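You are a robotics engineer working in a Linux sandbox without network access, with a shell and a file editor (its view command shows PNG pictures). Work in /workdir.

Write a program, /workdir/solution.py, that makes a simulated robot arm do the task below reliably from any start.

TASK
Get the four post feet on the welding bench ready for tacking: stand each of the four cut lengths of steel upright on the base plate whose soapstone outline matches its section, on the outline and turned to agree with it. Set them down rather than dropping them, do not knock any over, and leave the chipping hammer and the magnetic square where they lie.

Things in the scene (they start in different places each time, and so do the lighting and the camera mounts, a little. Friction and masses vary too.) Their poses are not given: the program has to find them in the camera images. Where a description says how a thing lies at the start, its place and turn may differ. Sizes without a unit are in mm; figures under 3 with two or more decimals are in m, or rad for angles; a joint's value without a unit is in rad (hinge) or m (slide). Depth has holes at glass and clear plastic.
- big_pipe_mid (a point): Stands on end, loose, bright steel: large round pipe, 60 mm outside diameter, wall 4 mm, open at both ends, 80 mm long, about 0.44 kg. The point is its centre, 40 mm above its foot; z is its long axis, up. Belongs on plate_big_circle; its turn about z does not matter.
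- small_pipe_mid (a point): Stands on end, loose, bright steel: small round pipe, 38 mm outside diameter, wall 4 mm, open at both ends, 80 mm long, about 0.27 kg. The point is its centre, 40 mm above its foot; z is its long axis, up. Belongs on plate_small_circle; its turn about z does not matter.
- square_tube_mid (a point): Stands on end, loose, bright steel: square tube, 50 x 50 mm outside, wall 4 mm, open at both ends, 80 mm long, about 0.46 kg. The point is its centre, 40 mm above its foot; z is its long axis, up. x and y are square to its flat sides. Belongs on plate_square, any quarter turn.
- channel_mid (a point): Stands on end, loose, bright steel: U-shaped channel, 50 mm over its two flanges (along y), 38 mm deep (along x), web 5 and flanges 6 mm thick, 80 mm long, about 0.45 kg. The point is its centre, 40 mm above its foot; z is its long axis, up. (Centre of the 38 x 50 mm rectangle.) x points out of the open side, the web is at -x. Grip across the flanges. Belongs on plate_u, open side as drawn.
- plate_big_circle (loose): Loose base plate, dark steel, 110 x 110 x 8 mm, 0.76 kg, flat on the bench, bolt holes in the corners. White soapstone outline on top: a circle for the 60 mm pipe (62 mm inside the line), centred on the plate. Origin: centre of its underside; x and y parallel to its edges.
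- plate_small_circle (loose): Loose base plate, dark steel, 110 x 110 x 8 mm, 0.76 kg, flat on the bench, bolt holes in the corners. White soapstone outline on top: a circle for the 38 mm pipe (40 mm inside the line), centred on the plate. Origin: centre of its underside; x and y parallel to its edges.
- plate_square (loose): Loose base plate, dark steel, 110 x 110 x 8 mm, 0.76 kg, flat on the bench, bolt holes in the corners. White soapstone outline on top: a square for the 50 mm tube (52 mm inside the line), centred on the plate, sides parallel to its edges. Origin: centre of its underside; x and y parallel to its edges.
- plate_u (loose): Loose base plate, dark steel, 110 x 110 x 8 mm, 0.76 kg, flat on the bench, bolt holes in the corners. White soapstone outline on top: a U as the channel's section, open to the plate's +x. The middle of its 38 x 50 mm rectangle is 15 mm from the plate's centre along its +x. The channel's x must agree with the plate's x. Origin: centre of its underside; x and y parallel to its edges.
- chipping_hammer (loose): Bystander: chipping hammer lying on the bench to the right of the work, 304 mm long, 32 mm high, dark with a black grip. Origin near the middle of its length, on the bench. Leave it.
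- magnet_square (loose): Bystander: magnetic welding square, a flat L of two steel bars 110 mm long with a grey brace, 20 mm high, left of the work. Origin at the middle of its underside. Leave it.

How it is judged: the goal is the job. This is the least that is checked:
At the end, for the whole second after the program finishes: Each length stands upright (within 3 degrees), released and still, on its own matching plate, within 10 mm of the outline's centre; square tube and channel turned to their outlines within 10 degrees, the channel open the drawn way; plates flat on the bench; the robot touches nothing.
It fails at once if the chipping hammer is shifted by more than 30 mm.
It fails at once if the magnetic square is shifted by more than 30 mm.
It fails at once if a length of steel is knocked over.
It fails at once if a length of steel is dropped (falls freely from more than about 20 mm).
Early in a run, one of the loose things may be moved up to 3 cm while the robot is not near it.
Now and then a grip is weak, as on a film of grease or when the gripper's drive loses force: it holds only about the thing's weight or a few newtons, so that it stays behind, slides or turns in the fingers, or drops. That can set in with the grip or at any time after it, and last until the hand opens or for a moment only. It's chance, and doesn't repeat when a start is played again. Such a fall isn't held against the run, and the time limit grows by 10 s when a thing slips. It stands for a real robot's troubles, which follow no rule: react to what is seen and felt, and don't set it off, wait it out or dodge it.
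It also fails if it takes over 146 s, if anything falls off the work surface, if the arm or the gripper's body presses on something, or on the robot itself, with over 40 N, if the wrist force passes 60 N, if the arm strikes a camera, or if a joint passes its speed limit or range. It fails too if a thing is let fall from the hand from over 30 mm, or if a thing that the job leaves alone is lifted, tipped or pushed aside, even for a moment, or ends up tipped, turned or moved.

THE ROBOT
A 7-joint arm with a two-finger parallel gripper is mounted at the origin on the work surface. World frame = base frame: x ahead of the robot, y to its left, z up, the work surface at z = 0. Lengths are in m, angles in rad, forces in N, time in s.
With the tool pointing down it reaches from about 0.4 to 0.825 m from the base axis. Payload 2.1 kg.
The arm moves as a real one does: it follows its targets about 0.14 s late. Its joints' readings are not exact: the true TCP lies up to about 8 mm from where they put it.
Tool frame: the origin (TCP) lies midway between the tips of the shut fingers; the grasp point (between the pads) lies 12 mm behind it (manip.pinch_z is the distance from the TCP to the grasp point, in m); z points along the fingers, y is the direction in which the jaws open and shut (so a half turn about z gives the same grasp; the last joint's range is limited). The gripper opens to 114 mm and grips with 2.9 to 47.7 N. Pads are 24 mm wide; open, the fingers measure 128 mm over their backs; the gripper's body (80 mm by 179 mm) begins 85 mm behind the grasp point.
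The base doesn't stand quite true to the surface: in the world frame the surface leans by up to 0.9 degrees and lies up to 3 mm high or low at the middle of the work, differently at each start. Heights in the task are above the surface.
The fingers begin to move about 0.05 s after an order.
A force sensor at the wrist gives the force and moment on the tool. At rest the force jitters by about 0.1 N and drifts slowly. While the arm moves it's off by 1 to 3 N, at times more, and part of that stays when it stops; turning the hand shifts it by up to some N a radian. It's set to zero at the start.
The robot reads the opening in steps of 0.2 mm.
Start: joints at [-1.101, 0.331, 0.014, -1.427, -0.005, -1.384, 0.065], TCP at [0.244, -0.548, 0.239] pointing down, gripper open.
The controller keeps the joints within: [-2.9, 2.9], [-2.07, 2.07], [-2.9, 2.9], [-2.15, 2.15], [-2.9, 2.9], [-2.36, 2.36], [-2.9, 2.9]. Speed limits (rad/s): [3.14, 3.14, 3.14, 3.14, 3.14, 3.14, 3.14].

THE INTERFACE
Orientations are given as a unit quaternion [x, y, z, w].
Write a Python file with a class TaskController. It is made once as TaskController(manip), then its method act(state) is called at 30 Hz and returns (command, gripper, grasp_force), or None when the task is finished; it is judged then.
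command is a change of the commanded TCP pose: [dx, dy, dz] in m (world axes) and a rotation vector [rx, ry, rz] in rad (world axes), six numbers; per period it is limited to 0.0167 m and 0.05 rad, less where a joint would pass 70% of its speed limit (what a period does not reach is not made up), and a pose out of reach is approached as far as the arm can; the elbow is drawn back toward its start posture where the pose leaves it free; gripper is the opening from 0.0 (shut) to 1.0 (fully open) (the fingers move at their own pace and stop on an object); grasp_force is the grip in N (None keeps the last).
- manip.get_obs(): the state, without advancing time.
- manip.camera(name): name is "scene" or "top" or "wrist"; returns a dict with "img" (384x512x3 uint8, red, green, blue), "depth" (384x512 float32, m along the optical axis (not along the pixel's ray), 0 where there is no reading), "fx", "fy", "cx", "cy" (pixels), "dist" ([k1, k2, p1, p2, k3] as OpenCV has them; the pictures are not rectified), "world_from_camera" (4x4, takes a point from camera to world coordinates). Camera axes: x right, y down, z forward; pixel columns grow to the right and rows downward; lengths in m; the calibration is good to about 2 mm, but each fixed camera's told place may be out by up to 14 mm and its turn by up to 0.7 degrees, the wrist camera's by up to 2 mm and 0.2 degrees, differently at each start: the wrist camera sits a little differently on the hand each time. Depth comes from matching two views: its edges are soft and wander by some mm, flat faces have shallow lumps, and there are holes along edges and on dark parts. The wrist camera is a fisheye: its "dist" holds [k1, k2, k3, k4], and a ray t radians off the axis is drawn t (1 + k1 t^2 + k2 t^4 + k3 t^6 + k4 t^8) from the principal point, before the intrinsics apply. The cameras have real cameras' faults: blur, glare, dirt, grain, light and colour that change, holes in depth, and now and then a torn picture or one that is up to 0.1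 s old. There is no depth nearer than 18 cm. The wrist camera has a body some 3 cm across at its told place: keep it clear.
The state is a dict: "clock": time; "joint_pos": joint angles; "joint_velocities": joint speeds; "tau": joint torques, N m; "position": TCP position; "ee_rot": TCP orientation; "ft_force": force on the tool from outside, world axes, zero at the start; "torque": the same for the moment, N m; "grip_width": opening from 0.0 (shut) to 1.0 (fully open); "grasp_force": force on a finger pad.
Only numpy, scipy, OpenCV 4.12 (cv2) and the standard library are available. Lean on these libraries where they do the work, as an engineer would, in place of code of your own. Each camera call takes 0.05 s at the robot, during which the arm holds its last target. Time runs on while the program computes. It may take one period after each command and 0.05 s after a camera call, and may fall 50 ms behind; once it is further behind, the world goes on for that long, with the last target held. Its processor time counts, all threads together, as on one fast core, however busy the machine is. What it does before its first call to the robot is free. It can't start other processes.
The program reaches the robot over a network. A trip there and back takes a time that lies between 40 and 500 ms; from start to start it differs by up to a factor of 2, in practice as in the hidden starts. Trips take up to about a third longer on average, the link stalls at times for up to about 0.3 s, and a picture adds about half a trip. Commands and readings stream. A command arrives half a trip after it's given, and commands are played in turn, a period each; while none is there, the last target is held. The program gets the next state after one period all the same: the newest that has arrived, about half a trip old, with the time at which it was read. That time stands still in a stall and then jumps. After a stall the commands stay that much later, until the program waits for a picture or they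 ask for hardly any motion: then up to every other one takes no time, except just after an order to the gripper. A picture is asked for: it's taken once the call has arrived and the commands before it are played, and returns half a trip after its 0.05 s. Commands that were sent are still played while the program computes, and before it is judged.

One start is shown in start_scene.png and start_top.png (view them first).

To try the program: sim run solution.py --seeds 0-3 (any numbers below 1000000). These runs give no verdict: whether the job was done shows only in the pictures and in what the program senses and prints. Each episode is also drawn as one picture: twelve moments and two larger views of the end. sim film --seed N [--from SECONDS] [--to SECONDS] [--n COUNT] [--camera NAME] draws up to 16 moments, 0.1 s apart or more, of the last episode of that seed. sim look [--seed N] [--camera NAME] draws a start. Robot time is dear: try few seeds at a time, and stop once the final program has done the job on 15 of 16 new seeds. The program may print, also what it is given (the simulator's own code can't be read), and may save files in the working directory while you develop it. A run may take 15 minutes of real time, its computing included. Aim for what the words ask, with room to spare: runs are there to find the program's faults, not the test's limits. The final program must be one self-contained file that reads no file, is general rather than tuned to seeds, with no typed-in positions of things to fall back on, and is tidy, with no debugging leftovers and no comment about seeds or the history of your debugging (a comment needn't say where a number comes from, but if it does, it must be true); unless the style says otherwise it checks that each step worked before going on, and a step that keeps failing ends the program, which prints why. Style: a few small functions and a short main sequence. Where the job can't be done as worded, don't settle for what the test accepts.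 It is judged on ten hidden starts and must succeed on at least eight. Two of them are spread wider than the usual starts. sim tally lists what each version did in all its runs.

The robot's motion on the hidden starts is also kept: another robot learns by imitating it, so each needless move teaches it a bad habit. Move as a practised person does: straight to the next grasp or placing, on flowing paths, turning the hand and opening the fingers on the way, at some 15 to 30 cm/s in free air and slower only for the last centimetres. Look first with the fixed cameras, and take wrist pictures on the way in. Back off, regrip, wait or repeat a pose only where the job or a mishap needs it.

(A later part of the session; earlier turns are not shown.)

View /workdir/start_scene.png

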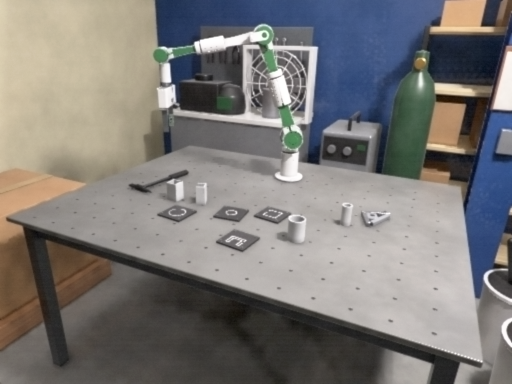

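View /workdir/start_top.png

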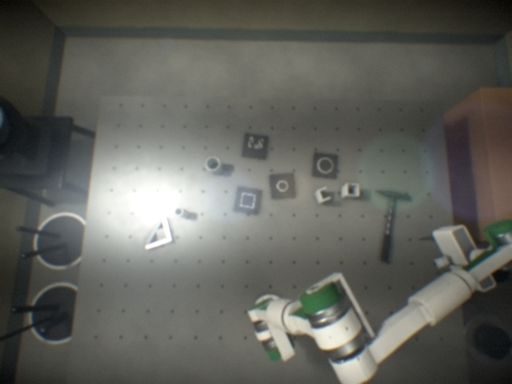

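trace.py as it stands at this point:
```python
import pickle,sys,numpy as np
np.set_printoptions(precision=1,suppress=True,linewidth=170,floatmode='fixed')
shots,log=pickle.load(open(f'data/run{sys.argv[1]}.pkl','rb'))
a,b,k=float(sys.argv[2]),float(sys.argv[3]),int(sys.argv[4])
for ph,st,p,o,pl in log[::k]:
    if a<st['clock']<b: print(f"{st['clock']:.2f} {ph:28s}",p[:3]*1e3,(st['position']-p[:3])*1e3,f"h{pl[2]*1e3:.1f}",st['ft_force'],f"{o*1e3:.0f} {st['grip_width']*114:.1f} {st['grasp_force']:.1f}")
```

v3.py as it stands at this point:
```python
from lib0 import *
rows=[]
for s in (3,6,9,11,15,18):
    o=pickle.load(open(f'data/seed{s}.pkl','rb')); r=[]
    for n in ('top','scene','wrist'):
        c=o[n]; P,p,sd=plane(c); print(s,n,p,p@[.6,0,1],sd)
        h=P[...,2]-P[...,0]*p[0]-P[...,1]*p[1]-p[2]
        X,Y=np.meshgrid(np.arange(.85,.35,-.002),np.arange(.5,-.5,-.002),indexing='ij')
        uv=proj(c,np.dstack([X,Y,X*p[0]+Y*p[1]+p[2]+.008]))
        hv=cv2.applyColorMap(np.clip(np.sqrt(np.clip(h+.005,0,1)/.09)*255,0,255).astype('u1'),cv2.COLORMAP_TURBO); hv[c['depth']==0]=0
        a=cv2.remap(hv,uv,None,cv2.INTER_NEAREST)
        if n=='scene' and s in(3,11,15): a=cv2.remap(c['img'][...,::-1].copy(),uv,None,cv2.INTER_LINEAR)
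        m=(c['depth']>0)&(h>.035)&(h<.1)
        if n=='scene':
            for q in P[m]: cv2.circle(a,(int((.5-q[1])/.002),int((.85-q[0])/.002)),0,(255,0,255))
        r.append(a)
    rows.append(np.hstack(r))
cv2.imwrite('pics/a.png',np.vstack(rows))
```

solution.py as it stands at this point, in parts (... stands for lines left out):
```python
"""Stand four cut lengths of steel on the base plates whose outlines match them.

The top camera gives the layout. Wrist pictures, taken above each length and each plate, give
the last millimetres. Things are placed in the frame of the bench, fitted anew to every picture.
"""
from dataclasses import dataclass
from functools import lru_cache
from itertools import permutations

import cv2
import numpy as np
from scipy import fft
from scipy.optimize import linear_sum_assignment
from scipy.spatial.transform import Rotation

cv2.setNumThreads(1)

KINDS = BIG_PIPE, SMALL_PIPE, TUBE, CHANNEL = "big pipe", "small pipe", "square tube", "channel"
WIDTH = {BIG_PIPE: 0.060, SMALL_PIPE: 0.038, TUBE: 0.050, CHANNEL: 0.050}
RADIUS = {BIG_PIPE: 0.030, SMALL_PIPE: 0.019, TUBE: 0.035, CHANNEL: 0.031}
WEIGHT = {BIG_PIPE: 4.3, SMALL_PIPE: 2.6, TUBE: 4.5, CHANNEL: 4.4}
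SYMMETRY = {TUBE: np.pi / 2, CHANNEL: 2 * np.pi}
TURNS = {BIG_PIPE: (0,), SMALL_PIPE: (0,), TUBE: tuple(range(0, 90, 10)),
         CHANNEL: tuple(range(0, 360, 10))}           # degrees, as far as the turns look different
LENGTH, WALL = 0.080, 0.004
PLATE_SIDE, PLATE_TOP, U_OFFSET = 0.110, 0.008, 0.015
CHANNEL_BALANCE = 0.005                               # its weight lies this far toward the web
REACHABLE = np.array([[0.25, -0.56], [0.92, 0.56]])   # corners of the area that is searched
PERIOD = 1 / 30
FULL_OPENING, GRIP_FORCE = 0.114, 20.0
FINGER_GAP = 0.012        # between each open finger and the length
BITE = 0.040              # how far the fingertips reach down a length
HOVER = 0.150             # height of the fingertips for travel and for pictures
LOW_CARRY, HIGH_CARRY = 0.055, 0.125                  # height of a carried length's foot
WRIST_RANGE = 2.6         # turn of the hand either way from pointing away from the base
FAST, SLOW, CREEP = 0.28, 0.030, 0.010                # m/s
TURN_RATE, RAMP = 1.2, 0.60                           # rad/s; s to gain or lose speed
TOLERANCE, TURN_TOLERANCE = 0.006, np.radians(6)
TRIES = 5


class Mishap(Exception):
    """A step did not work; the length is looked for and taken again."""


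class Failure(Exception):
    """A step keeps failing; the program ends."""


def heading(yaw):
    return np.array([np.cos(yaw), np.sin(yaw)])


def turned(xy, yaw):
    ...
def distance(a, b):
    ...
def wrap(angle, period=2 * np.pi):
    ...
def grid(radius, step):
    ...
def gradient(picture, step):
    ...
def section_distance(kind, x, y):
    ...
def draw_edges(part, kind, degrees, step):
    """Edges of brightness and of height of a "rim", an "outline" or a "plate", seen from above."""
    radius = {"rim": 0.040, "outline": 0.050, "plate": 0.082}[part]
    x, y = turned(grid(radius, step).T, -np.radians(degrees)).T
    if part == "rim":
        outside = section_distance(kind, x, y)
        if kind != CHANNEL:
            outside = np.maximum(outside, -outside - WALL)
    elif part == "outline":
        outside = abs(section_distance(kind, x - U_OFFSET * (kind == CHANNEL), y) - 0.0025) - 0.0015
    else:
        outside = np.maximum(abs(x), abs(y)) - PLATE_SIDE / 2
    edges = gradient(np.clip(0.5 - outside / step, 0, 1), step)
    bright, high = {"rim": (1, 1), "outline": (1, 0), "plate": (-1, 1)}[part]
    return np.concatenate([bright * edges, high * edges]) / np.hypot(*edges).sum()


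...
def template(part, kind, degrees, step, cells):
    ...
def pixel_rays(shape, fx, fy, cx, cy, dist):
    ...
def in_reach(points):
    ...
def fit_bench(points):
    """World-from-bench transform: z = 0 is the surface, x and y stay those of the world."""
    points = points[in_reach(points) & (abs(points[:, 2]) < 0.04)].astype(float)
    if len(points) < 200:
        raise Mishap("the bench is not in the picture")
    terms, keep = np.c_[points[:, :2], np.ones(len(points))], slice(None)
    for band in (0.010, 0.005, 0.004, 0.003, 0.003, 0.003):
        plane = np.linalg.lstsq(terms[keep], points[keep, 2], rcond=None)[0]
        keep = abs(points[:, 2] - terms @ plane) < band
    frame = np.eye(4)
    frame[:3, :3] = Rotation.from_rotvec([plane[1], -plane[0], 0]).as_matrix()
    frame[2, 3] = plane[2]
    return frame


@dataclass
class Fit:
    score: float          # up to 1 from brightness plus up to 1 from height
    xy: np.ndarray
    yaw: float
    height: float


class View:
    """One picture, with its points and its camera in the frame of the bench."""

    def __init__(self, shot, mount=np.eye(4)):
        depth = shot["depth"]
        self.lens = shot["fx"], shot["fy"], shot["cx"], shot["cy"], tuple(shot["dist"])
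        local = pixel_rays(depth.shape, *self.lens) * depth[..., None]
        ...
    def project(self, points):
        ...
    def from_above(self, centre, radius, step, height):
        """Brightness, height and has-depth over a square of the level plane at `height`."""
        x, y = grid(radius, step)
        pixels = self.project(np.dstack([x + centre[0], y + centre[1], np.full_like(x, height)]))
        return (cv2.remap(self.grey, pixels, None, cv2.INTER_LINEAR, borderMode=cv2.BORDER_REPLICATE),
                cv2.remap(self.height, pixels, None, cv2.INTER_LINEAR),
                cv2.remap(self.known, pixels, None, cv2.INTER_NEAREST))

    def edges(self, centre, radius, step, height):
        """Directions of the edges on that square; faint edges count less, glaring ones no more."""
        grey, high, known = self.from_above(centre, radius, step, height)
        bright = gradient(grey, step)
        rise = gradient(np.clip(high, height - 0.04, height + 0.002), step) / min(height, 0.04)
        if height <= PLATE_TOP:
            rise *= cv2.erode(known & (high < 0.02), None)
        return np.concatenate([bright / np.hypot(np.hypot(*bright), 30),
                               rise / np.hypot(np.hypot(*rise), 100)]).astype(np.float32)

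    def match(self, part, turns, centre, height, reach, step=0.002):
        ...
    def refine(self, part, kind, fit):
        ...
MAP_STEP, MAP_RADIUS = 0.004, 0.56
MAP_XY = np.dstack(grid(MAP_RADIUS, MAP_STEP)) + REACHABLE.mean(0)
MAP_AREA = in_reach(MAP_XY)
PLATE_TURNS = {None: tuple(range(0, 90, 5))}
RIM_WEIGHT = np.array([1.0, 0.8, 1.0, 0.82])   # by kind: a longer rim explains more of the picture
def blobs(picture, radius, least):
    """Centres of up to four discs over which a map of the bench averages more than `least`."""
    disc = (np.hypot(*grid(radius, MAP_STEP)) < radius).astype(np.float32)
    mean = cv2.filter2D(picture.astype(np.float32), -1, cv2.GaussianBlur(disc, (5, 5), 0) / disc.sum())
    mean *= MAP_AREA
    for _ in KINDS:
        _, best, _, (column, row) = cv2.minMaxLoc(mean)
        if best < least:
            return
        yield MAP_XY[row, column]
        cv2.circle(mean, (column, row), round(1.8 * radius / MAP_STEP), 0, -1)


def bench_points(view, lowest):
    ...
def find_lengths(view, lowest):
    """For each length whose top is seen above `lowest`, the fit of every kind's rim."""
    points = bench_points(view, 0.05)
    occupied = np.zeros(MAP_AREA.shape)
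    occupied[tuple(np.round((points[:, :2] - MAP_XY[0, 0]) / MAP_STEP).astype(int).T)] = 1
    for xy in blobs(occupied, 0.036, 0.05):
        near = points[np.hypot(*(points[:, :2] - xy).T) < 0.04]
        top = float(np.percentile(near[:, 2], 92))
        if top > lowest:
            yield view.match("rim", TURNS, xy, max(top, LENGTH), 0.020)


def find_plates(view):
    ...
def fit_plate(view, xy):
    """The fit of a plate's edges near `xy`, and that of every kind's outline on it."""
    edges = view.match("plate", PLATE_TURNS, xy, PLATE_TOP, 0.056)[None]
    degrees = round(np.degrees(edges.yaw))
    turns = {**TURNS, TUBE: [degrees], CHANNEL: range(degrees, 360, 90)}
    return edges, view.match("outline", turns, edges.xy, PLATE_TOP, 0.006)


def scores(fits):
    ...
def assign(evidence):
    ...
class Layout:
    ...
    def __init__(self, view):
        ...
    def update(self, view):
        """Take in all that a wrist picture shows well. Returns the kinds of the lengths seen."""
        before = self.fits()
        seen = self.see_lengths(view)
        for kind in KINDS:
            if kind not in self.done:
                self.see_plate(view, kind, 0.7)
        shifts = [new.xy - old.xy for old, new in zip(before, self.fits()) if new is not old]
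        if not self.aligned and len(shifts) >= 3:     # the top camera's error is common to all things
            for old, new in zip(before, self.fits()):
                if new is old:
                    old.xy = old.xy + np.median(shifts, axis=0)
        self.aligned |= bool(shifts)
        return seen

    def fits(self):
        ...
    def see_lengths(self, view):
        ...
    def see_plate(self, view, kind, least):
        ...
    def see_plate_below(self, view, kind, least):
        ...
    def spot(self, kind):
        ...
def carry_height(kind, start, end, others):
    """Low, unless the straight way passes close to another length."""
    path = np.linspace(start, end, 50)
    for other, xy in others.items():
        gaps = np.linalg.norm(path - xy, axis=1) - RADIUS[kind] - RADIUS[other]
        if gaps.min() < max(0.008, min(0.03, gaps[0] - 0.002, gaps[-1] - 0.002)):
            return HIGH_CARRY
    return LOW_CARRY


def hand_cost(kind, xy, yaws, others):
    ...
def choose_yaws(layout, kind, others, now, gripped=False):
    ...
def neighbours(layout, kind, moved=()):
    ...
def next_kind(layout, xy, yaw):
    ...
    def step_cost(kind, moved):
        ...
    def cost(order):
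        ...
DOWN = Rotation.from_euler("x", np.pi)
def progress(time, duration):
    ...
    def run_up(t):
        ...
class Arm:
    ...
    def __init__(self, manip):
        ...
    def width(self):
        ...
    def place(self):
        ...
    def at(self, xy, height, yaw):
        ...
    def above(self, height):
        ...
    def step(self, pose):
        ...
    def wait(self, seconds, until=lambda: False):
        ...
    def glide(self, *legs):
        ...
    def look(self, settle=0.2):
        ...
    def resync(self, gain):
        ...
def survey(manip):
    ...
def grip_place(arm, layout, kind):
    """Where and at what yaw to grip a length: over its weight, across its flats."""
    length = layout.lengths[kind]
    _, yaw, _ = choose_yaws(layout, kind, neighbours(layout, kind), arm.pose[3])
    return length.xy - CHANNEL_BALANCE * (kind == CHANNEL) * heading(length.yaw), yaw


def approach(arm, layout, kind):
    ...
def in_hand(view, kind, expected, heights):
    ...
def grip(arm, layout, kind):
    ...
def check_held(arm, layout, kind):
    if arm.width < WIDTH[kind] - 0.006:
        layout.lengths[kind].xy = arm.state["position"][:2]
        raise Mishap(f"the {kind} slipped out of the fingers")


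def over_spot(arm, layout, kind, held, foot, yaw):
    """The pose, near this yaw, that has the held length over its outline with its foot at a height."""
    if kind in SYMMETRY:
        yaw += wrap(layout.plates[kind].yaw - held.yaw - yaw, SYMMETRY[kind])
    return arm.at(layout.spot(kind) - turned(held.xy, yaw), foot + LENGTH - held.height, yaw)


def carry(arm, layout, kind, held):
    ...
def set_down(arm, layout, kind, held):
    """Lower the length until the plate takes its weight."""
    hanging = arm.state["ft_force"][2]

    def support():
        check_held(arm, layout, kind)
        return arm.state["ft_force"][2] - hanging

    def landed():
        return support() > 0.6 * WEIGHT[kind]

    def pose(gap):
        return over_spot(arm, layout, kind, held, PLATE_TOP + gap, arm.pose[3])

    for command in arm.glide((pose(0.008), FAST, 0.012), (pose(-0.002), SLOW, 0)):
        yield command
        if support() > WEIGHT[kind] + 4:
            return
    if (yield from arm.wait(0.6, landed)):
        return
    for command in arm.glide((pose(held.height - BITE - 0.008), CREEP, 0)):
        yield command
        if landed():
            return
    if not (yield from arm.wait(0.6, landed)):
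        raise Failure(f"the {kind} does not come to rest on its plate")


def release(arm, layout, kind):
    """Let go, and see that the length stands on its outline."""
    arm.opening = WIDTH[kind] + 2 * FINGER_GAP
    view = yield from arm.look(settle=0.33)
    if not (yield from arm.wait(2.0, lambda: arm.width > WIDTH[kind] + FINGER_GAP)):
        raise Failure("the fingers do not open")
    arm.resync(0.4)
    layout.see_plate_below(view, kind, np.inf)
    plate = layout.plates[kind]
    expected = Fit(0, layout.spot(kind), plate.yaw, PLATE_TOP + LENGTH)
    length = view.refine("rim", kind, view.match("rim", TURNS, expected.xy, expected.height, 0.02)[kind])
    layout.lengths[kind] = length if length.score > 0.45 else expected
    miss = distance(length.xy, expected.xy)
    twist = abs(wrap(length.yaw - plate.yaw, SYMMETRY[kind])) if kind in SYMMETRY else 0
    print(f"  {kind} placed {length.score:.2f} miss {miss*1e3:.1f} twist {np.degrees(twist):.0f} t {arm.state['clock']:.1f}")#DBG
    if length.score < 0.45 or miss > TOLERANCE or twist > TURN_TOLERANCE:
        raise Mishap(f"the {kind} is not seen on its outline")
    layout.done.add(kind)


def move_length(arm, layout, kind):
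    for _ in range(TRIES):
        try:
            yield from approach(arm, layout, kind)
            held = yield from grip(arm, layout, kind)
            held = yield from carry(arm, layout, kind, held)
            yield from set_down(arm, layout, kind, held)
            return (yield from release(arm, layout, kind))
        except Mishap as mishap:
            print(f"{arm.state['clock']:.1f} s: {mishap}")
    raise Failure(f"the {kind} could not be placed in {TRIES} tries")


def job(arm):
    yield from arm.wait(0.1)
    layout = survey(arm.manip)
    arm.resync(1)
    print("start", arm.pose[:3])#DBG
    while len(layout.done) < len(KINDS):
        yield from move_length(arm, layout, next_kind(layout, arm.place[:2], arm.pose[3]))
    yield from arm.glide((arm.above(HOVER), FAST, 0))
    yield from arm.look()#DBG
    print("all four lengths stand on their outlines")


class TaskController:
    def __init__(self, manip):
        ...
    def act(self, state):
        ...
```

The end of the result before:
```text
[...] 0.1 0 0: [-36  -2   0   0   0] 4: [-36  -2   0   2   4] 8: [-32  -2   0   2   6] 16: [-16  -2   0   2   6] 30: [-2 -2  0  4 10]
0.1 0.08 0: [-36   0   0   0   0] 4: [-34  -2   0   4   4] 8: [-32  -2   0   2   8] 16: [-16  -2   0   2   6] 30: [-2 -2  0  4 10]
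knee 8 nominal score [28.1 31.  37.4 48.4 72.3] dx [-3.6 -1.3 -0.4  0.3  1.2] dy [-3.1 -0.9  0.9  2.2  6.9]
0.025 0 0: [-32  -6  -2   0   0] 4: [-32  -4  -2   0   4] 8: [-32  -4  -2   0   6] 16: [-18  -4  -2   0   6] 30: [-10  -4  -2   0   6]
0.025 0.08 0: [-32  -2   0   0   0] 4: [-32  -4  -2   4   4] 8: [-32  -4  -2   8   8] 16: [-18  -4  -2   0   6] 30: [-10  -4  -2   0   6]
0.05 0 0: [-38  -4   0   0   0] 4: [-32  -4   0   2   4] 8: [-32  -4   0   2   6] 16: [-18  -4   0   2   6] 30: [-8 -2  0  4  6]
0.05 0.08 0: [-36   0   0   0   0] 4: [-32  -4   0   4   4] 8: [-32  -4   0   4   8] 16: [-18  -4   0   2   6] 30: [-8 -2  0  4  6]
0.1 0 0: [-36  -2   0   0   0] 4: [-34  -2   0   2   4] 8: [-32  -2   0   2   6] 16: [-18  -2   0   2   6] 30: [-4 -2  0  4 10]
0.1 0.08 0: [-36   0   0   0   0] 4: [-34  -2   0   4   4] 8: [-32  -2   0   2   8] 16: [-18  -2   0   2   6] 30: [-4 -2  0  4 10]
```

```bash
cd /workdir; python3 trace.py 14 15.5 18.2 2; cp solution.py v3_solution.py; cat > solution.py <<'E'
"""Stand four cut lengths of steel on the base plates whose outlines match them.

The top camera gives the layout. Wrist pictures, taken above each length and above each plate,
give the last millimetres. Places are measured in the frame of the bench, which is fitted anew to
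every picture, so the lean of the bench and most of the arm's own error drop out.
"""
from dataclasses import dataclass
from functools import lru_cache
from itertools import permutations

import cv2
import numpy as np
from scipy import fft
from scipy.optimize import linear_sum_assignment
from scipy.spatial.transform import Rotation

cv2.setNumThreads(1)

# The work (m, rad).
KINDS = BIG_PIPE, SMALL_PIPE, TUBE, CHANNEL = "big pipe", "small pipe", "square tube", "channel"
WIDTH = {BIG_PIPE: 0.060, SMALL_PIPE: 0.038, TUBE: 0.050, CHANNEL: 0.050}     # between the fingers
RADIUS = {BIG_PIPE: 0.030, SMALL_PIPE: 0.019, TUBE: 0.035, CHANNEL: 0.031}    # over the corners
SYMMETRY = {TUBE: np.pi / 2, CHANNEL: 2 * np.pi}
LENGTH, WALL = 0.080, 0.004
CHANNEL_BALANCE = 0.005               # the channel's weight lies this far toward its web
PLATE_SIDE, PLATE_TOP, U_OFFSET = 0.110, 0.008, 0.015
TOLERANCE, TURN_TOLERANCE = 0.006, np.radians(6)
TRIES = 5

# The robot (m, rad, s, N).
PERIOD = 1 / 30
START = np.array([0.244, -0.548, 0.239])              # the commanded TCP at the start
SEARCH_AREA = np.array([[0.25, -0.56], [0.92, 0.56]])
INNER_REACH = 0.41
WRIST_RANGE = 2.6                     # turn of the hand either way from facing away from the base
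FULL_OPENING, GRIP_FORCE = 0.114, 20.0
FINGER_GAP = 0.012                    # between each open finger and the length
BITE = 0.040                          # how far the fingertips reach down a length
HOVER = 0.150                         # height of the empty hand's fingertips on the way
LOW_CARRY, HIGH_CARRY = 0.055, 0.125  # height of a carried length's foot
FAST, SLOW, CREEP = 0.28, 0.03, 0.012
TURN_RATE, RAMP = 1.2, 0.55           # RAMP is the time taken to gain or to lose speed
TOUCH, BUMP = 2.4, 9.0                # upward forces that end a slow and a fast descent


class Mishap(Exception):
    """A step did not work; the length is looked for and taken again."""


class Failure(Exception):
    """A step keeps failing; the program ends."""


def heading(yaw):
    return np.array([np.cos(yaw), np.sin(yaw)])


def turned(xy, yaw):
    c, s = heading(yaw)
    return xy @ np.array([[c, s], [-s, c]])


def distance(a, b):
    return float(np.linalg.norm(a - b))


def wrap(angle, period=2 * np.pi):
    return (angle + period / 2) % period - period / 2


# ---------------------------------------------------------------------------------- shapes

def grid(radius, step):
    n = round(radius / step)
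    return np.mgrid[-n:n + 1, -n:n + 1] * step


def gradient(picture, step):
    picture = picture.astype(np.float32)
    return np.array([cv2.Sobel(picture, -1, 0, 1), cv2.Sobel(picture, -1, 1, 0)]) / (8 * step)


def outside_section(kind, x, y):
    """Signed distance from the outer contour of a section."""
    if kind == TUBE:
        return np.maximum(abs(x), abs(y)) - WIDTH[kind] / 2
    if kind == CHANNEL:
        slot = np.maximum(-0.014 - x, abs(y) - 0.019)
        return np.maximum.reduce([abs(x) - 0.019, abs(y) - 0.025, -slot])
    return np.hypot(x, y) - WIDTH[kind] / 2


def draw_edges(part, kind, degrees, step):
    """Edges of brightness and of height of a "rim", an "outline" or a "plate", seen from above."""
    radius = {"rim": 0.040, "outline": 0.050, "plate": 0.082}[part]
    x, y = turned(grid(radius, step).T, -np.radians(degrees)).T
    if part == "rim":
        outside, bright, high = outside_section(kind, x, y), 1, 1
        if kind != CHANNEL:
            outside = np.maximum(outside, -outside - WALL)
    elif part == "outline":
        line = outside_section(kind, x - U_OFFSET * (kind == CHANNEL), y) - 0.0025
        outside, bright, high = abs(line) - 0.0015, 1, 0
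    else:
        outside = np.maximum(abs(x), abs(y)) - PLATE_SIDE / 2
        bright, high = {"dark": -1, "glaring": 0}[kind], 1
    edges = gradient(np.clip(0.5 - outside / step, 0, 1), step)
    return np.concatenate([bright * edges, high * edges]) / np.hypot(*edges).sum()


@lru_cache(maxsize=512)
def template(part, kind, degrees, step, cells):
    """The spectrum for sliding a drawing by `cells` either way, and the size of picture it needs."""
    edges = draw_edges(part, kind, degrees, step).astype(np.float32)
    size = edges.shape[1] + 2 * cells
    return fft.rfft2(edges, [fft.next_fast_len(size, True)] * 2).conj(), size


# ---------------------------------------------------------------------------------- pictures

@lru_cache(maxsize=None)
def pixel_rays(shape, fx, fy, cx, cy, dist):
    pixels = np.dstack(np.indices(shape, float)[::-1]).reshape(-1, 1, 2)
    lens = cv2.fisheye if len(dist) == 4 else cv2
    rays = lens.undistortPoints(pixels, np.array([[fx, 0, cx], [0, fy, cy], [0, 0, 1]]), np.array(dist))
    return np.dstack([rays.reshape(*shape, 2), np.ones(shape)]).astype(np.float32)


def in_area(points):
    return ((points[..., :2] > SEARCH_AREA[0]) & (points[..., :2] < SEARCH_AREA[1])).all(-1)


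def fit_bench(points):
    """World-from-bench transform: z = 0 is the surface, x and y stay those of the world."""
    points = points[in_area(points) & (abs(points[:, 2]) < 0.04)].astype(float)
    if len(points) < 200:
        raise Failure("the bench does not show in the picture")
    terms, keep = np.c_[points[:, :2], np.ones(len(points))], slice(None)
    for band in (0.010, 0.005, 0.004, 0.003, 0.003, 0.003):
        plane = np.linalg.lstsq(terms[keep], points[keep, 2], rcond=None)[0]
        keep = abs(points[:, 2] - terms @ plane) < band
    frame = np.eye(4)
    frame[:3, :3] = Rotation.from_rotvec([plane[1], -plane[0], 0]).as_matrix()
    frame[2, 3] = plane[2]
    return frame


@dataclass
class Fit:
    """Where a rim, an outline or a plate is, and how well its edges agree with the picture."""
    score: float                      # up to 1 from brightness plus up to 1 from height
    xy: np.ndarray
    yaw: float
    height: float


class View:
    """One picture, with its points and its camera in the frame of the bench."""

    def __init__(self, shot):
        depth = shot["depth"]
        self.lens = shot["fx"], shot["fy"], shot["cx"], shot["cy"], tuple(shot["dist"])
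        local = pixel_rays(depth.shape, *self.lens) * depth[..., None]
        sample = cv2.transform(local[::4, ::4], shot["world_from_camera"][:3])
        self.bench = fit_bench(sample[depth[::4, ::4] > 0])
        self.camera = np.linalg.inv(self.bench) @ shot["world_from_camera"]
        self.points = cv2.transform(local, self.camera[:3])
        self.points[depth == 0] = 0
        height = self.points[..., 2].copy()
        self.height = np.where(depth > 0, height, cv2.medianBlur(height, 3))
        self.known = cv2.medianBlur((depth > 0).astype(np.uint8), 3)
        self.grey = np.log(cv2.cvtColor(shot["img"], cv2.COLOR_RGB2GRAY).astype(np.float32) + 10)

    def project(self, points):
        """Pixels of points, by the radial model of the lens."""
        fx, fy, cx, cy, dist = self.lens
        x, y, z = np.moveaxis((points - self.camera[:3, 3]) @ self.camera[:3, :3], -1, 0)
        r = np.hypot(x, y) + 1e-9
        t, k = (np.arctan2(r, z), dist) if len(dist) == 4 else (r / z, dist[:2])
        scale = t * np.polyval([*k[::-1], 1], t * t) / r
        return np.stack([fx * scale * x + cx, fy * scale * y + cy], -1).astype(np.float32)

    def from_above(self, centre, radius, step, height):
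        """Brightness, height and has-depth over a square of the level plane at `height`."""
        x, y = grid(radius, step)
        pixels = self.project(np.dstack([x + centre[0], y + centre[1], np.full_like(x, height)]))
        return (cv2.remap(self.grey, pixels, None, cv2.INTER_LINEAR, borderMode=cv2.BORDER_REPLICATE),
                cv2.remap(self.height, pixels, None, cv2.INTER_LINEAR),
                cv2.remap(self.known, pixels, None, cv2.INTER_NEAREST))

    def edges(self, centre, radius, step, height):
        """Directions of the edges on that square; faint edges count less, glaring ones no more."""
        grey, high, known = self.from_above(centre, radius, step, height)
        bright = gradient(grey, step)
        rise = gradient(np.clip(high, height - 0.04, height + 0.002), step) / min(height, 0.04)
        if height <= PLATE_TOP:
            rise *= cv2.erode(known & (high < 0.02), None)
        return np.concatenate([bright / np.hypot(np.hypot(*bright), 25),
                               rise / np.hypot(np.hypot(*rise), 100)]).astype(np.float32)

    def match(self, part, turns, centre, height, reach, step=0.002):
        """The best Fit within `reach` of `centre` for each kind in {kind: turns in degrees}."""
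        cells, fits, picture = round(reach / step), {}, None
        for kind, degrees in turns.items():
            spectra, sizes = zip(*(template(part, kind, d, step, cells) for d in degrees))
            shape = [spectra[0].shape[1]] * 2
            if picture is None:
                picture = fft.rfft2(self.edges(centre, sizes[0] // 2 * step, step, height), shape)
            agreement = fft.irfft2(np.array([(s * picture).sum(0) for s in spectra]), shape)
            agreement = agreement[:, :2 * cells + 1, :2 * cells + 1]
            turn, *cell = np.unravel_index(agreement.argmax(), agreement.shape)
            fits[kind] = Fit(float(agreement.max()), centre + (np.array(cell) - cells) * step,
                             np.radians(degrees[turn]), height)
        return fits

    def refine(self, part, kind, fit):
        middle = round(np.degrees(fit.yaw))
        turns = [0] if kind in (BIG_PIPE, SMALL_PIPE) else range(middle - 6, middle + 7, 2)
        return self.match(part, {kind: turns}, fit.xy, fit.height, 0.003, 0.001)[kind]


# ---------------------------------------------------------------------------------- finding things

MAP_STEP, MAP_RADIUS = 0.004, 0.56
MAP_XY = np.dstack(grid(MAP_RADIUS, MAP_STEP)) + SEARCH_AREA.mean(0)
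MAP_AREA = in_area(MAP_XY)
TURNS = {BIG_PIPE: [0], SMALL_PIPE: [0], TUBE: range(0, 90, 10), CHANNEL: range(0, 360, 10)}
PLATE_TURNS = dict.fromkeys(("dark", "glaring"), range(0, 90, 5))
RIM_WEIGHT = np.array([1.0, 0.8, 1.0, 0.82])          # by kind: a longer rim explains more


def scores(fits):
    return np.array([fits[kind].score for kind in KINDS])


def assign(evidence):
    """The pairs (kind, row of evidence) that agree best, given that each kind occurs once."""
    return [(KINDS[k], row) for row, k in zip(*linear_sum_assignment(evidence, maximize=True))]


def blobs(picture, radius, least):
    """Centres of up to four discs over which a map of the bench averages more than `least`."""
    disc = (np.hypot(*grid(radius, MAP_STEP)) < radius).astype(np.float32)
    mean = cv2.filter2D(picture.astype(np.float32), -1, cv2.GaussianBlur(disc, (5, 5), 0) / disc.sum())
    mean *= MAP_AREA
    for _ in KINDS:
        _, best, _, (column, row) = cv2.minMaxLoc(mean)
        if best < least:
            return
        yield MAP_XY[row, column]
        cv2.circle(mean, (column, row), round(1.8 * radius / MAP_STEP), 0, -1)


def find_lengths(view, lowest):
    """For each length whose top is seen above `lowest`, the fit of every kind's rim."""
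    robot = cv2.dilate((view.height > 0.12).astype(np.uint8), None, iterations=6)
    points = view.points[(view.points[..., 2] > 0.05) & (robot == 0)]
    points = points[in_area(points)]
    occupied = np.zeros(MAP_AREA.shape)
    occupied[tuple(np.round((points[:, :2] - MAP_XY[0, 0]) / MAP_STEP).astype(int).T)] = 1
    for xy in blobs(occupied, 0.036, 0.05):
        top = float(np.percentile(points[np.hypot(*(points[:, :2] - xy).T) < 0.04, 2], 92))
        if top > lowest:
            yield view.match("rim", TURNS, xy, max(top, LENGTH), 0.020)


def fit_plate(view, xy):
    """The fit of a plate's edges near `xy`, and that of every kind's outline on it."""
    looks = view.match("plate", PLATE_TURNS, xy, PLATE_TOP, 0.056)
    edges = max(looks.values(), key=lambda fit: fit.score)
    degrees = round(np.degrees(edges.yaw))
    turns = {**TURNS, TUBE: [degrees], CHANNEL: range(degrees, 360, 90)}
    return edges, view.match("outline", turns, edges.xy, PLATE_TOP, 0.010)


def find_plates(view):
    """For each plate, the fit of every kind's outline."""
    _, height, _ = view.from_above(SEARCH_AREA.mean(0), MAP_RADIUS, MAP_STEP, PLATE_TOP)
    likeness = 1 - np.minimum(abs(cv2.medianBlur(height, 3) / PLATE_TOP - 1), 1.5)
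    return [fit_plate(view, xy)[1] for xy in blobs(likeness, 0.056, 0.35)]


def see_held(view, hand, kind, held):
    """The Fit of a held length's rim relative to the hand, from which it may have slid down."""
    yaw = np.arctan2(hand[1, 0], hand[0, 0])
    xy = hand[:2, 3] + turned(held.xy, yaw)
    turns = {kind: [round(np.degrees(held.yaw + yaw)) if kind in SYMMETRY else 0]}
    fits = [view.match("rim", turns, xy, hand[2, 3] + height, 0.012, 0.001)[kind]
            for height in np.arange(held.height, -0.002, -0.002)]
    # Lower down looks much like further forward; staying put or sliding straight down is likelier.
    fit = max(fits, key=lambda f: f.score - 50 * abs((f.xy - xy) @ heading(yaw)) + 0.08 * (f is fits[0]))
    fit = view.refine("rim", kind, fit)
    if fit.score < 0.4:
        return held
    return Fit(fit.score, turned(fit.xy - hand[:2, 3], -yaw), fit.yaw - yaw, fit.height - hand[2, 3])


class Layout:
    """Where the lengths and the plates are, as {kind: Fit}, and which lengths are done."""

    def __init__(self, rims, outlines):
        self.lengths = {k: rims[i][k] for k, i in assign([scores(fits) * RIM_WEIGHT for fits in rims])}
        self.plates = {k: outlines[i][k] for k, i in assign([scores(fits) for fits in outlines])}
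        self.done = set()
        self.from_top = True

    def fits(self):
        return [*self.lengths.values(), *self.plates.values()]

    def spot(self, kind):
        """The centre of the outline."""
        plate = self.plates[kind]
        return plate.xy + U_OFFSET * (kind == CHANNEL) * heading(plate.yaw)

    def on_outline(self, kind):
        length = self.lengths[kind]
        twist = wrap(length.yaw - self.plates[kind].yaw, SYMMETRY[kind]) if kind in SYMMETRY else 0
        return distance(length.xy, self.spot(kind)) < TOLERANCE and abs(twist) < TURN_TOLERANCE

    def update(self, view):
        """Take in all that a wrist picture shows well. Returns the kinds of the lengths seen."""
        before = self.fits()
        seen = self.see_lengths(view)
        for kind in KINDS:
            if kind not in self.done:
                self.see_outline(view, kind, 0.7)
        pairs = list(zip(before, self.fits()))
        shifts = [new.xy - old.xy for old, new in pairs if new is not old]
        if self.from_top and len(shifts) >= 3:        # the top camera's error is common to all things
            for old, _ in pairs:
                old.xy = old.xy + np.median(shifts, axis=0)
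        self.from_top &= not shifts
        return seen

    def see_lengths(self, view):
        rims = list(find_lengths(view, 0.072))
        merit = np.zeros((len(rims), len(KINDS)))
        for row, fits in zip(merit, rims):
            evidence = scores(fits) * RIM_WEIGHT
            moves = np.array([min(distance(fits[k].xy, self.lengths[k].xy), 0.1) for k in KINDS])
            row += (evidence - 3 * moves) * (scores(fits) > 0.72) * (evidence > 0.92 * evidence.max())
        seen = {kind: rims[i][kind] for kind, i in assign(merit) if merit[i, KINDS.index(kind)] > 0}
        for kind, fit in seen.items():
            if distance(fit.xy, self.lengths[kind].xy) > 3 * TOLERANCE:
                self.done.discard(kind)
            self.lengths[kind] = view.refine("rim", kind, fit)
        return set(seen)

    def see_outline(self, view, kind, least):
        """Measure a plate by its outline, if that scores `least`. Returns the fit of its edges."""
        edges, outlines = fit_plate(view, self.plates[kind].xy)
        drawn = KINDS[scores(outlines).argmax()]
        if outlines[drawn].score > max(least, outlines[kind].score + 0.2):    # two were mixed up
            self.plates[kind], kind = self.plates[drawn], drawn
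        if outlines[kind].score > least:
            self.plates[kind] = view.refine("outline", kind, outlines[kind])
        return edges

    def see_plate_below(self, view, kind):
        """Measure the plate under a held length, by its edges if need be. Returns whether it could."""
        plate = self.plates[kind]
        edges = self.see_outline(view, kind, 0.42)
        if self.plates[kind] is not plate:
            return True
        if edges.score > 0.6:
            edges = view.refine("plate", "dark", edges)
            plate.xy, plate.yaw = edges.xy, plate.yaw + wrap(edges.yaw - plate.yaw, np.pi / 2)
        return edges.score > 0.6


# ---------------------------------------------------------------------------------- planning

def neighbours(layout, kind, moved=()):
    return {k: layout.spot(k) if k in moved else layout.lengths[k].xy for k in KINDS if k != kind}


def carry_height(kind, start, end, others):
    """Low, unless the straight way passes close to another length."""
    path = np.linspace(start, end, 50)
    for other, xy in others.items():
        gaps = np.linalg.norm(path - xy, axis=1) - RADIUS[kind] - RADIUS[other]
        if gaps.min() < max(0.008, min(0.03, gaps[0] - 0.002, gaps[-1] - 0.002)):
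            return HIGH_CARRY
    return LOW_CARRY


def hand_cost(kind, xy, yaws, others):
    """A penalty on yaws that bring an open finger near another length or the wrist near its stop."""
    cost = 20.0 * (abs(yaws - np.arctan2(xy[1], xy[0])) > WRIST_RANGE)
    back = WIDTH[kind] / 2 + FINGER_GAP + 0.015
    for other, at in others.items():
        (dx, dy), (c, s) = at - xy, heading(yaws)
        ahead, aside = abs(dx * c + dy * s) - 0.012, abs(dy * c - dx * s) - back
        gap = np.hypot(np.maximum(ahead, 0), np.maximum(aside, 0)) - RADIUS[other]
        cost += 6 * np.maximum(1 - gap / 0.025, 0) ** 2
    return cost


def choose_yaws(layout, kind, others, now, gripped=False):
    """(cost, yaw to grip at, yaw to set down at), for little turning and room for the fingers."""
    length, plate = layout.lengths[kind], layout.plates[kind]
    if kind in SYMMETRY:
        step = min(SYMMETRY[kind], np.pi)
        grips, puts = (wrap(fit.yaw) + step * np.arange(-4, 5) for fit in (length, plate))
    else:
        grips = puts = now + np.radians(np.arange(-180, 181, 15))
    if gripped:
        grips = np.array([now])
    turn = puts - grips[:, None]
    cost = (0.3 * (abs(grips - now)[:, None] + abs(turn))
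            + 0.1 * abs(puts - np.arctan2(plate.xy[1], plate.xy[0]))
            + hand_cost(kind, length.xy, grips, others)[:, None]
            + hand_cost(kind, layout.spot(kind), puts, others))
    if kind == CHANNEL:
        cost[abs(wrap(turn - plate.yaw + length.yaw)) > 1] = np.inf
    i, j = np.unravel_index(cost.argmin(), cost.shape)
    return cost[i, j], grips[i], puts[j]


def next_kind(layout, xy, yaw):
    """The first length of the order with the least travel, turning, lifting and crowding."""
    @lru_cache(maxsize=None)
    def handling(kind, moved):
        others = neighbours(layout, kind, moved)
        lift = carry_height(kind, layout.lengths[kind].xy, layout.spot(kind), others)
        return choose_yaws(layout, kind, others, yaw)[0] + 10 * lift

    def cost(order):
        starts = [xy, *map(layout.spot, order)]
        return sum(3 * distance(starts[i], layout.lengths[kind].xy) + handling(kind, frozenset(order[:i]))
                   for i, kind in enumerate(order))

    return min(permutations(k for k in KINDS if k not in layout.done), key=cost)[0]


# ---------------------------------------------------------------------------------- the arm

def progress(time, duration):
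    """The share of a move that is done after `time`; its speed rises and falls along half cosines."""
    ramp = min(RAMP, duration / 2)

    def run_up(t):
        t = np.maximum(t, 0)
        return np.where(t < ramp, (t - ramp / np.pi * np.sin(np.pi * t / ramp)) / 2, t - ramp / 2)

    return np.minimum((run_up(time) - run_up(time - duration + ramp)) / (duration - ramp), 1)


def rounded_path(start, legs):
    """A pose for each period along legs (pose, speed, corner).

    The next leg sets in when the one before has `corner` left to go.
    """
    last, begin, moves = start, 0.0, []
    for pose, speed, corner in legs:
        change = pose - last
        size = max(np.linalg.norm(change[:3]), np.linalg.norm(change[3:]) * speed / TURN_RATE, 1e-6)
        cruise = size / speed
        duration = cruise + RAMP if cruise > RAMP else 2 * np.sqrt(cruise * RAMP)
        moves.append((change, begin, duration))
        times = np.linspace(0, duration, 100)
        last, begin = pose, begin + np.interp(size - corner, size * progress(times, duration), times)
    times = np.arange(1, np.ceil(max(t + d for _, t, d in moves) / PERIOD) + 1) * PERIOD
    path = start + sum(np.outer(progress(times - t, d), change) for change, t, d in moves)
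    least = min(INNER_REACH, np.hypot(*start[:2]), np.hypot(*last[:2]))       # swing round the base
    path[:, :2] *= np.maximum(least / np.hypot(*path[:, :2].T), 1)[:, None]
    return path


class Arm:
    """Motions, as generators of commands.

    A pose is the TCP's x, y, z in the world and the hand's yaw, pitch and roll from pointing down.
    """

    def __init__(self, manip):
        self.manip = manip
        self.state = manip.get_obs()
        hand = np.eye(4)
        hand[:3] = np.c_[Rotation.from_quat(self.state["ee_rot"]).as_matrix(), self.state["position"]]
        self.camera_from_hand = np.linalg.inv(manip.camera("wrist")["world_from_camera"]) @ hand
        self.pose = np.r_[START, np.arctan2(hand[1, 0], hand[0, 0]), 0, 0]
        self.last_step = np.zeros(6)
        self.bench = np.eye(4)
        self.opening = FULL_OPENING

    @property
    def width(self):
        return self.state["grip_width"] * FULL_OPENING

    @property
    def yaw(self):
        return self.pose[3]

    @property
    def place(self):
        """Where the fingertips are commanded to be, over the bench."""
        return self.on_bench(self.pose[:3])

    def on_bench(self, point):
        return (point - self.bench[:3, 3]) @ self.bench[:3, :3]

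    def at(self, xy, height, yaw):
        """The pose that is square to the bench, with the fingertips at this place."""
        angles = (Rotation.from_matrix(self.bench[:3, :3]) * Rotation.from_euler("z", yaw)).as_euler("ZYX")
        return np.r_[self.bench[:3] @ np.r_[xy, height, 1], yaw, angles[1:]]

    def above(self, height):
        return self.at(self.place[:2], height, self.yaw)

    def step(self, pose):
        turn = Rotation.from_euler("ZYX", pose[3:]) * Rotation.from_euler("ZYX", self.pose[3:]).inv()
        self.last_step, self.pose = pose - self.pose, pose
        yield np.r_[self.last_step[:3], turn.as_rotvec()], self.opening / FULL_OPENING, GRIP_FORCE

    def glide(self, *legs, until=lambda: False):
        """Follow a rounded path. Returns whether `until` cut it short."""
        for pose in rounded_path(self.pose, legs):
            if until():
                return True
            yield from self.step(pose)
        return False

    def wait(self, seconds, until=lambda: False):
        """Hold still. Returns whether `until` came true."""
        for _ in range(round(seconds / PERIOD)):
            if until():
                return True
            yield from self.step(self.pose)
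        return until()

    def brake(self):
        for change in np.linspace(self.last_step, 0, 7)[1:-1]:
            yield from self.step(self.pose + change)

    def look(self, settle=0.17, trust=0.0):
        """Take a wrist picture, and from now on measure from the bench as it shows there.

        The commanded pose is drawn toward the readings by `trust`, and wholly if they are far apart.
        """
        yield from self.wait(settle)
        view = View(self.manip.camera("wrist"))
        self.bench = view.bench
        self.state = self.manip.get_obs()
        error = self.state["position"] - self.pose[:3]
        self.pose = self.pose + np.r_[error * (1 if np.linalg.norm(error) > 0.010 else trust), 0, 0, 0]
        return view


# ---------------------------------------------------------------------------------- the job

def survey(manip):
    for _ in range(TRIES):
        view = View(manip.camera("top"))
        rims, outlines = list(find_lengths(view, 0.05)), find_plates(view)
        if len(rims) == len(outlines) == len(KINDS):
            return Layout(rims, outlines)
    raise Failure(f"only {len(rims)} lengths and {len(outlines)} plates can be seen")


def grip_place(arm, layout, kind):
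    """Where and at what yaw to grip a length: over its weight, across its flats."""
    length = layout.lengths[kind]
    _, yaw, _ = choose_yaws(layout, kind, neighbours(layout, kind), arm.yaw)
    return length.xy - CHANNEL_BALANCE * (kind == CHANNEL) * heading(length.yaw), yaw


def approach(arm, layout, kind):
    """Go above a length, setting the fingers on the way, and measure it; if need be from further off."""
    xy, yaw = grip_place(arm, layout, kind)
    for back, up in ((0, 0), (0.04, 0.03), (0.06, 0.12)):
        rise = [(arm.above(HOVER), FAST, 0.05)] if arm.place[2] < HOVER - 0.02 else []
        for command in arm.glide(*rise, (arm.at(xy - back * heading(yaw), HOVER + up, yaw), FAST, 0)):
            yield command
            if arm.place[2] > HOVER - 0.03:
                arm.opening = WIDTH[kind] + 2 * FINGER_GAP
        if kind in layout.update((yield from arm.look())):
            return
    raise Failure(f"the {kind} is nowhere to be seen standing")


def grip(arm, layout, kind):
    """Come down around a length and close on it. Returns the Fit of its rim relative to the hand."""
    length = layout.lengths[kind]
    xy, yaw = grip_place(arm, layout, kind)
    yield from arm.glide((arm.at(xy, length.height + 0.025, yaw), FAST, 0.025),
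                         (arm.at(xy, length.height - BITE, yaw), FAST / 2, 0))
    arm.opening = 0
    firm = yield from arm.wait(1.6, lambda: arm.state["grasp_force"] > GRIP_FORCE / 2
                               and arm.width < WIDTH[kind] + 0.003)
    if not firm or arm.width < WIDTH[kind] - 0.004:
        arm.opening = WIDTH[kind] + 2 * FINGER_GAP
        yield from arm.wait(0.3)
        raise Mishap(f"the fingers did not close firmly on the {kind}")
    tips = arm.on_bench(arm.state["position"])
    ahead = (length.xy - tips[:2]) @ heading(yaw)
    return Fit(0, np.array([ahead, 0]), length.yaw - yaw, length.height - tips[2])


def lost(arm, kind):
    return arm.width < WIDTH[kind] - 0.006


def check_held(arm, layout, kind):
    if lost(arm, kind):
        layout.lengths[kind].xy = arm.on_bench(arm.state["position"])[:2]
        yield from arm.brake()
        raise Mishap(f"the {kind} slipped out of the fingers")


def over_spot(arm, layout, kind, held, foot, yaw, back=0.0):
    """The pose, near this yaw, that has the held length over its outline with its foot at a height."""
    if kind in SYMMETRY:
        yaw += wrap(layout.plates[kind].yaw - held.yaw - yaw, SYMMETRY[kind])
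    xy = layout.spot(kind) - turned(held.xy + [back, 0], yaw)
    return arm.at(xy, foot + LENGTH - held.height, yaw)


def carry(arm, layout, kind, held, back):
    """Lift the length and take it over its plate, or `back` short of there and high."""
    others = neighbours(layout, kind)
    layout.lengths[kind].yaw = held.yaw + arm.yaw
    _, _, yaw = choose_yaws(layout, kind, others, arm.yaw, gripped=True)
    foot = HIGH_CARRY if back else carry_height(kind, arm.place[:2], layout.spot(kind), others)
    legs = [(arm.above(foot + LENGTH - held.height), FAST, 0.22 * foot),
            (over_spot(arm, layout, kind, held, foot, yaw, back), FAST, 0.02)]
    if not back:
        legs.append((over_spot(arm, layout, kind, held, LOW_CARRY, yaw), FAST, 0))
    yield from arm.glide(*legs, until=lambda: lost(arm, kind))
    yield from check_held(arm, layout, kind)


def bring(arm, layout, kind, held):
    """Get the length over its plate and measure both. Returns how it sits in the hand by then."""
    found, back = False, 0.0
    for _ in range(TRIES):
        yield from carry(arm, layout, kind, held, back)
        view = yield from arm.look()
        yield from check_held(arm, layout, kind)
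        found |= layout.see_plate_below(view, kind)
        rest = over_spot(arm, layout, kind, held, LOW_CARRY, arm.yaw) - arm.pose
        if found and np.linalg.norm(rest[:3]) < 0.045 and abs(rest[3]) < 0.4:
            return see_held(view, view.camera @ arm.camera_from_hand, kind, held)
        back = 0.0 if found else back + 0.05
    raise Failure(f"the plate for the {kind} cannot be found")


def set_down(arm, layout, kind, held):
    """Lower the length until the plate takes its weight."""
    hanging = arm.state["ft_force"][2]

    def felt(force):
        return lambda: arm.state["ft_force"][2] > hanging + force or lost(arm, kind)

    def pose(gap):
        return over_spot(arm, layout, kind, held, PLATE_TOP + gap, arm.yaw)

    if (yield from arm.glide((pose(0.008), FAST, 0.012), (pose(-0.002), SLOW, 0), until=felt(BUMP))):
        yield from arm.wait(0.5)
    lowest = pose(min(held.height - BITE, 0) - 0.008)
    if not ((yield from arm.wait(0.6, felt(TOUCH)))
            or (yield from arm.glide((lowest, CREEP, 0), until=felt(TOUCH)))
            or (yield from arm.wait(0.8, felt(TOUCH)))):
        raise Failure(f"the {kind} does not come to rest on its plate")
    yield from check_held(arm, layout, kind)


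def release(arm, layout, kind):
    """Let go, and see that the length stands on its outline."""
    arm.opening = WIDTH[kind] + 2 * FINGER_GAP
    view = yield from arm.look(settle=0.3, trust=0.3)
    if not (yield from arm.wait(2.0, lambda: arm.width > WIDTH[kind] + FINGER_GAP)):
        raise Failure("the fingers do not open")
    rim = view.match("rim", {kind: TURNS[kind]}, layout.spot(kind), PLATE_TOP + LENGTH, 0.020)[kind]
    layout.lengths[kind] = view.refine("rim", kind, rim)
    if rim.score < 0.3 or not layout.on_outline(kind):
        raise Mishap(f"the {kind} is not seen on its outline")


def move_length(arm, layout, kind):
    for _ in range(TRIES):
        try:
            yield from approach(arm, layout, kind)
            if not layout.on_outline(kind):
                held = yield from grip(arm, layout, kind)
                held = yield from bring(arm, layout, kind, held)
                yield from set_down(arm, layout, kind, held)
                yield from release(arm, layout, kind)
            layout.done.add(kind)
            return
        except Mishap as mishap:
            print(f"{arm.state['clock']:.1f} s: {mishap}")
    raise Failure(f"the {kind} could not be placed in {TRIES} tries")


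def job(arm):
    layout = survey(arm.manip)
    while len(layout.done) < len(KINDS):
        yield from move_length(arm, layout, next_kind(layout, arm.place[:2], arm.yaw))
    yield from arm.glide((arm.above(HOVER), FAST, 0))
    print("all four lengths stand on their outlines")


class TaskController:
    def __init__(self, manip):
        self.arm = Arm(manip)
        self.commands = job(self.arm)

    def act(self, state):
        self.arm.state = state
        try:
            return next(self.commands, None)
        except Failure as failure:
            print(f"giving up: {failure}")
            return None
E
cat >> rec.py <<'E'
_sh=see_held
def see_held(view,hand,kind,held):
    r=_sh(view,hand,kind,held); print(f"  {kind} held {r.score:.2f} {np.round((r.xy-held.xy)*1e3,1)} {held.height*1e3:.0f}->{r.height*1e3:.0f}"); return r
_rel=release
def release(arm,layout,kind):
    try: yield from _rel(arm,layout,kind)
    finally:
        l=layout.lengths[kind]; print(f"      placed {l.score:.2f} plate {layout.plates[kind].score:.2f} miss {distance(l.xy,layout.spot(kind))*1e3:.1f} tw {np.degrees(wrap(l.yaw-layout.plates[kind].yaw,SYMMETRY.get(kind,1e-6))):.0f} t {arm.state['clock']:.1f}")
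E
cat > t7.py <<'E'
from solution import *
import pickle,itertools,glob
def margin(S):
    tot=sorted(S[range(4),p].sum() for p in itertools.permutations(range(4))); return round(tot[-1]-tot[-2],2)
for s in range(2,22):
    o=pickle.load(open(f'data/seed{s}.pkl','rb')); v=View(o['top']); L=list(find_lengths(v,.05)); P=find_plates(v)
    lay=Layout(L,P); b=[(f.xy.copy(),f.yaw) for f in lay.fits()]; seen=lay.update(View(o['wrist']))
    print(s,margin(np.array([scores(f)*RIM_WEIGHT for f in L])),margin(np.array([scores(f) for f in P])),len(seen),[round(distance(f.xy,x)*1e3) for f,(x,y) in zip(lay.fits(),b)],[round(np.degrees(wrap(d[CHANNEL].yaw-y))) for d,y in((lay.lengths,b[list(lay.lengths).index(CHANNEL)][1]),(lay.plates,b[4+list(lay.plates).index(CHANNEL)][1]))])
E
OMP_NUM_THREADS=1 python3 t7.py
```

```text
15.57 move_length/grip/glide/step  [423.2 226.0  44.8] [-1.4 -0.7 29.3] h41.2 [-0.4 -0.5  0.3] 74 74.1 0.0
15.63 move_length/grip/glide/step  [423.2 226.0  43.9] [-1.0 -1.6 22.5] h40.3 [ 0.6  1.0 -0.6] 74 74.1 0.0
15.70 move_length/grip/glide/step  [423.2 226.0  43.7] [-0.9 -1.9 15.7] h40.2 [-0.6  0.2 -0.1] 74 74.1 0.0
15.77 move_length/grip/wait/step   [423.2 226.0  43.7] [-1.1 -1.6  9.9] h40.2 [-0.3  1.0 -0.4] 74 74.1 0.0
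15.82 move_length/grip/wait/step   [423.2 226.0  43.7] [-1.1 -1.3  6.1] h40.2 [-0.7  1.0 -0.1] 74 74.1 0.0
15.90 move_length/grip/wait/step   [423.2 226.0  43.7] [-1.2 -1.0  2.8] h40.2 [-0.2  0.9 -0.6] 0 74.1 0.0
15.97 move_length/grip/wait/step   [423.2 226.0  43.7] [-1.2 -0.8  1.3] h40.2 [-0.4  0.6 -0.3] 0 74.1 0.0
16.02 move_length/grip/wait/step   [423.2 226.0  43.7] [-1.1 -0.7  0.7] h40.2 [-0.3  0.0 -0.1] 0 74.1 0.0
16.10 move_length/grip/wait/step   [423.2 226.0  43.7] [-1.1 -0.5  0.4] h40.2 [-0.2  0.3 -0.2] 0 74.1 0.0
16.17 move_length/grip/wait/step   [423.2 226.0  43.7] [-1.2 -0.4  0.2] h40.2 [-0.1  0.4  0.1] 0 71.0 0.0
16.23 move_length/grip/wait/step   [423.2 226.0  43.7] [-1.3 -0.4  0.2] h40.2 [-0.1  0.1  0.3] 0 63.6 0.0
16.30 move_length/grip/wait/step   [423.2 226.0  43.7] [-1.4 -0.4  0.1] h40.2 [-0.2  0.2 -0.1] 0 55.0 0.0
16.37 move_length/carry            [423.2 226.0  43.8] [-1.4 -0.5  0.0] h40.2 [-0.2  0.5  0.2] 0 50.1 20.0
16.43 move_length/carry            [423.2 226.0  44.5] [-1.4 -0.5 -0.7] h40.9 [-0.0  0.3  1.0] 0 50.1 20.0
16.50 move_length/carry            [423.2 226.0  47.0] [-1.4 -0.5 -3.2] h43.4 [0.1 0.1 1.5] 0 50.1 20.0
16.57 move_length/carry            [423.1 226.0  52.3] [-1.3 -0.5 -8.6] h48.7 [-0.1  0.5  1.3] 0 50.1 14.5
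16.63 move_length/carry            [423.0 225.9  60.7] [ -1.1  -0.5 -17.1] h57.1 [0.1 0.6 1.1] 0 50.1 13.2
16.70 move_length/carry            [422.8 225.9  72.2] [ -0.9  -0.5 -28.7] h68.7 [0.1 0.3 0.7] 0 50.1 13.2
16.77 move_length/carry            [422.5 225.9  86.3] [ -0.7  -0.5 -42.8] h82.8 [-0.0  0.4  0.4] 0 50.1 13.1
16.83 move_length/carry            [422.2 225.9 102.0] [ -0.5  -0.7 -58.0] h98.4 [ 0.7 -0.1 -1.3] 0 50.1 13.1
16.90 move_length/carry            [422.0 225.9 118.0] [ -0.8  -1.3 -70.0] h114.4 [ 0.2 -1.0 -0.5] 0 50.1 13.1
16.97 move_length/carry            [421.7 225.9 133.0] [ -0.7  -1.2 -77.6] h129.5 [ 0.2  0.3 -1.4] 0 50.1 13.1
17.03 move_length/carry            [421.5 225.9 146.0] [ -0.6  -0.8 -80.2] h142.4 [-1.2 -0.1 -1.2] 0 50.1 13.1
17.10 move_length/carry            [421.5 225.4 156.1] [ -0.7  -0.2 -77.7] h152.5 [ 0.0  0.3 -1.0] 0 49.9 13.1
17.17 move_length/approach         [421.5 224.6 159.8] [ -1.2   0.7 -66.8] h156.3 [-0.5 -0.0 -0.0] 74 35.8 0.0
17.23 move_length/approach         [420.5 224.8 158.0] [ -0.3   0.6 -49.6] h154.5 [-0.9  1.1 -1.3] 74 17.7 0.0
17.30 move_length/approach         [418.6 225.1 154.9] [  1.6   0.5 -31.4] h151.3 [-0.0  0.7 -0.7] 74 4.6 0.0
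17.36 move_length/approach         [417.8 225.2 153.5] [  2.3   0.5 -18.0] h150.0 [ 0.0  1.1 -0.1] 74 1.3 0.0
17.43 move_length/approach/look/wait/step [417.7 225.2 153.5] [ 2.4  0.2 -5.3] h150.0 [0.0 0.8 1.1] 74 0.5 0.0
17.50 move_length/approach/look/wait/step [417.7 225.2 153.5] [ 2.6 -0.2  1.1] h150.0 [-0.2  0.3  0.4] 74 3.4 0.0
17.56 move_length/approach/look/wait/step [417.7 225.2 153.5] [ 2.2 -0.4  2.5] h150.0 [-0.2 -0.0 -0.1] 74 9.8 0.0
17.63 move_length/grip/glide/step  [417.7 225.2 153.5] [ 0.8 -0.2  2.8] h150.0 [-0.3 -0.0 -0.0] 74 19.6 0.0
18.04 move_length/grip/glide/step  [417.9 225.2 152.3] [-1.3 -0.4  1.4] h148.9 [ 0.1  0.2 -0.2] 74 71.9 0.0
18.11 move_length/grip/glide/step  [418.2 225.3 148.6] [-1.7 -0.5  5.1] h145.1 [ 0.0  0.2 -0.0] 74 73.5 0.0
18.17 move_length/grip/glide/step  [418.9 225.4 141.7] [-2.4 -0.7 11.9] h138.2 [-0.2  0.2 -0.1] 74 73.9 0.0
2 0.3 0.49 4 [24, 7, 2, 4, 6, 5, 6, 4] [4, -2]
3 0.17 0.38 4 [14, 15, 10, 11, 12, 10, 14, 16] [0, 2]
4 0.15 0.37 4 [19, 12, 15, 16, 11, 16, 14, 9] [0, -5]
5 0.2 0.58 4 [11, 14, 14, 7, 9, 31, 6, 6] [2, 3]
6 0.36 0.57 4 [11, 12, 13, 12, 7, 9, 9, 9] [4, 0]
7 0.18 0.55 4 [7, 6, 7, 6, 5, 6, 5, 6] [-4, 3]
8 0.22 0.56 4 [14, 19, 14, 15, 14, 15, 16, 26] [-4, 0]
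9 0.27 0.55 4 [6, 4, 9, 23, 7, 6, 10, 7] [2, 2]
10 0.21 0.53 4 [11, 5, 13, 10, 4, 6, 4, 4] [-4, 0]
11 0.09 0.27 4 [24, 25, 35, 22, 20, 20, 19, 19] [-4, 0]
12 0.24 0.37 4 [9, 11, 10, 12, 6, 10, 8, 27] [0, -2]
13 0.2 0.51 4 [15, 14, 11, 12, 13, 14, 12, 15] [0, -2]
14 0.27 0.39 4 [17, 16, 12, 12, 14, 16, 14, 11] [0, 3]
15 0.19 0.1 4 [7, 9, 23, 9, 4, 4, 5, 6] [4, 0]
16 0.2 0.5 4 [23, 20, 22, 24, 17, 18, 18, 20] [2, 0]
17 0.15 0.46 4 [22, 24, 26, 25, 21, 23, 23, 21] [-4, 0]
18 0.23 0.42 4 [9, 8, 6, 3, 6, 6, 18, 6] [4, 2]
19 0.22 0.52 4 [10, 35, 11, 15, 14, 13, 13, 13] [-4, -3]
20 0.22 0.42 4 [12, 17, 19, 18, 15, 15, 16, 15] [-8, 2]
21 0.26 0.53 4 [10, 9, 10, 12, 11, 10, 12, 11] [0, 2]
```

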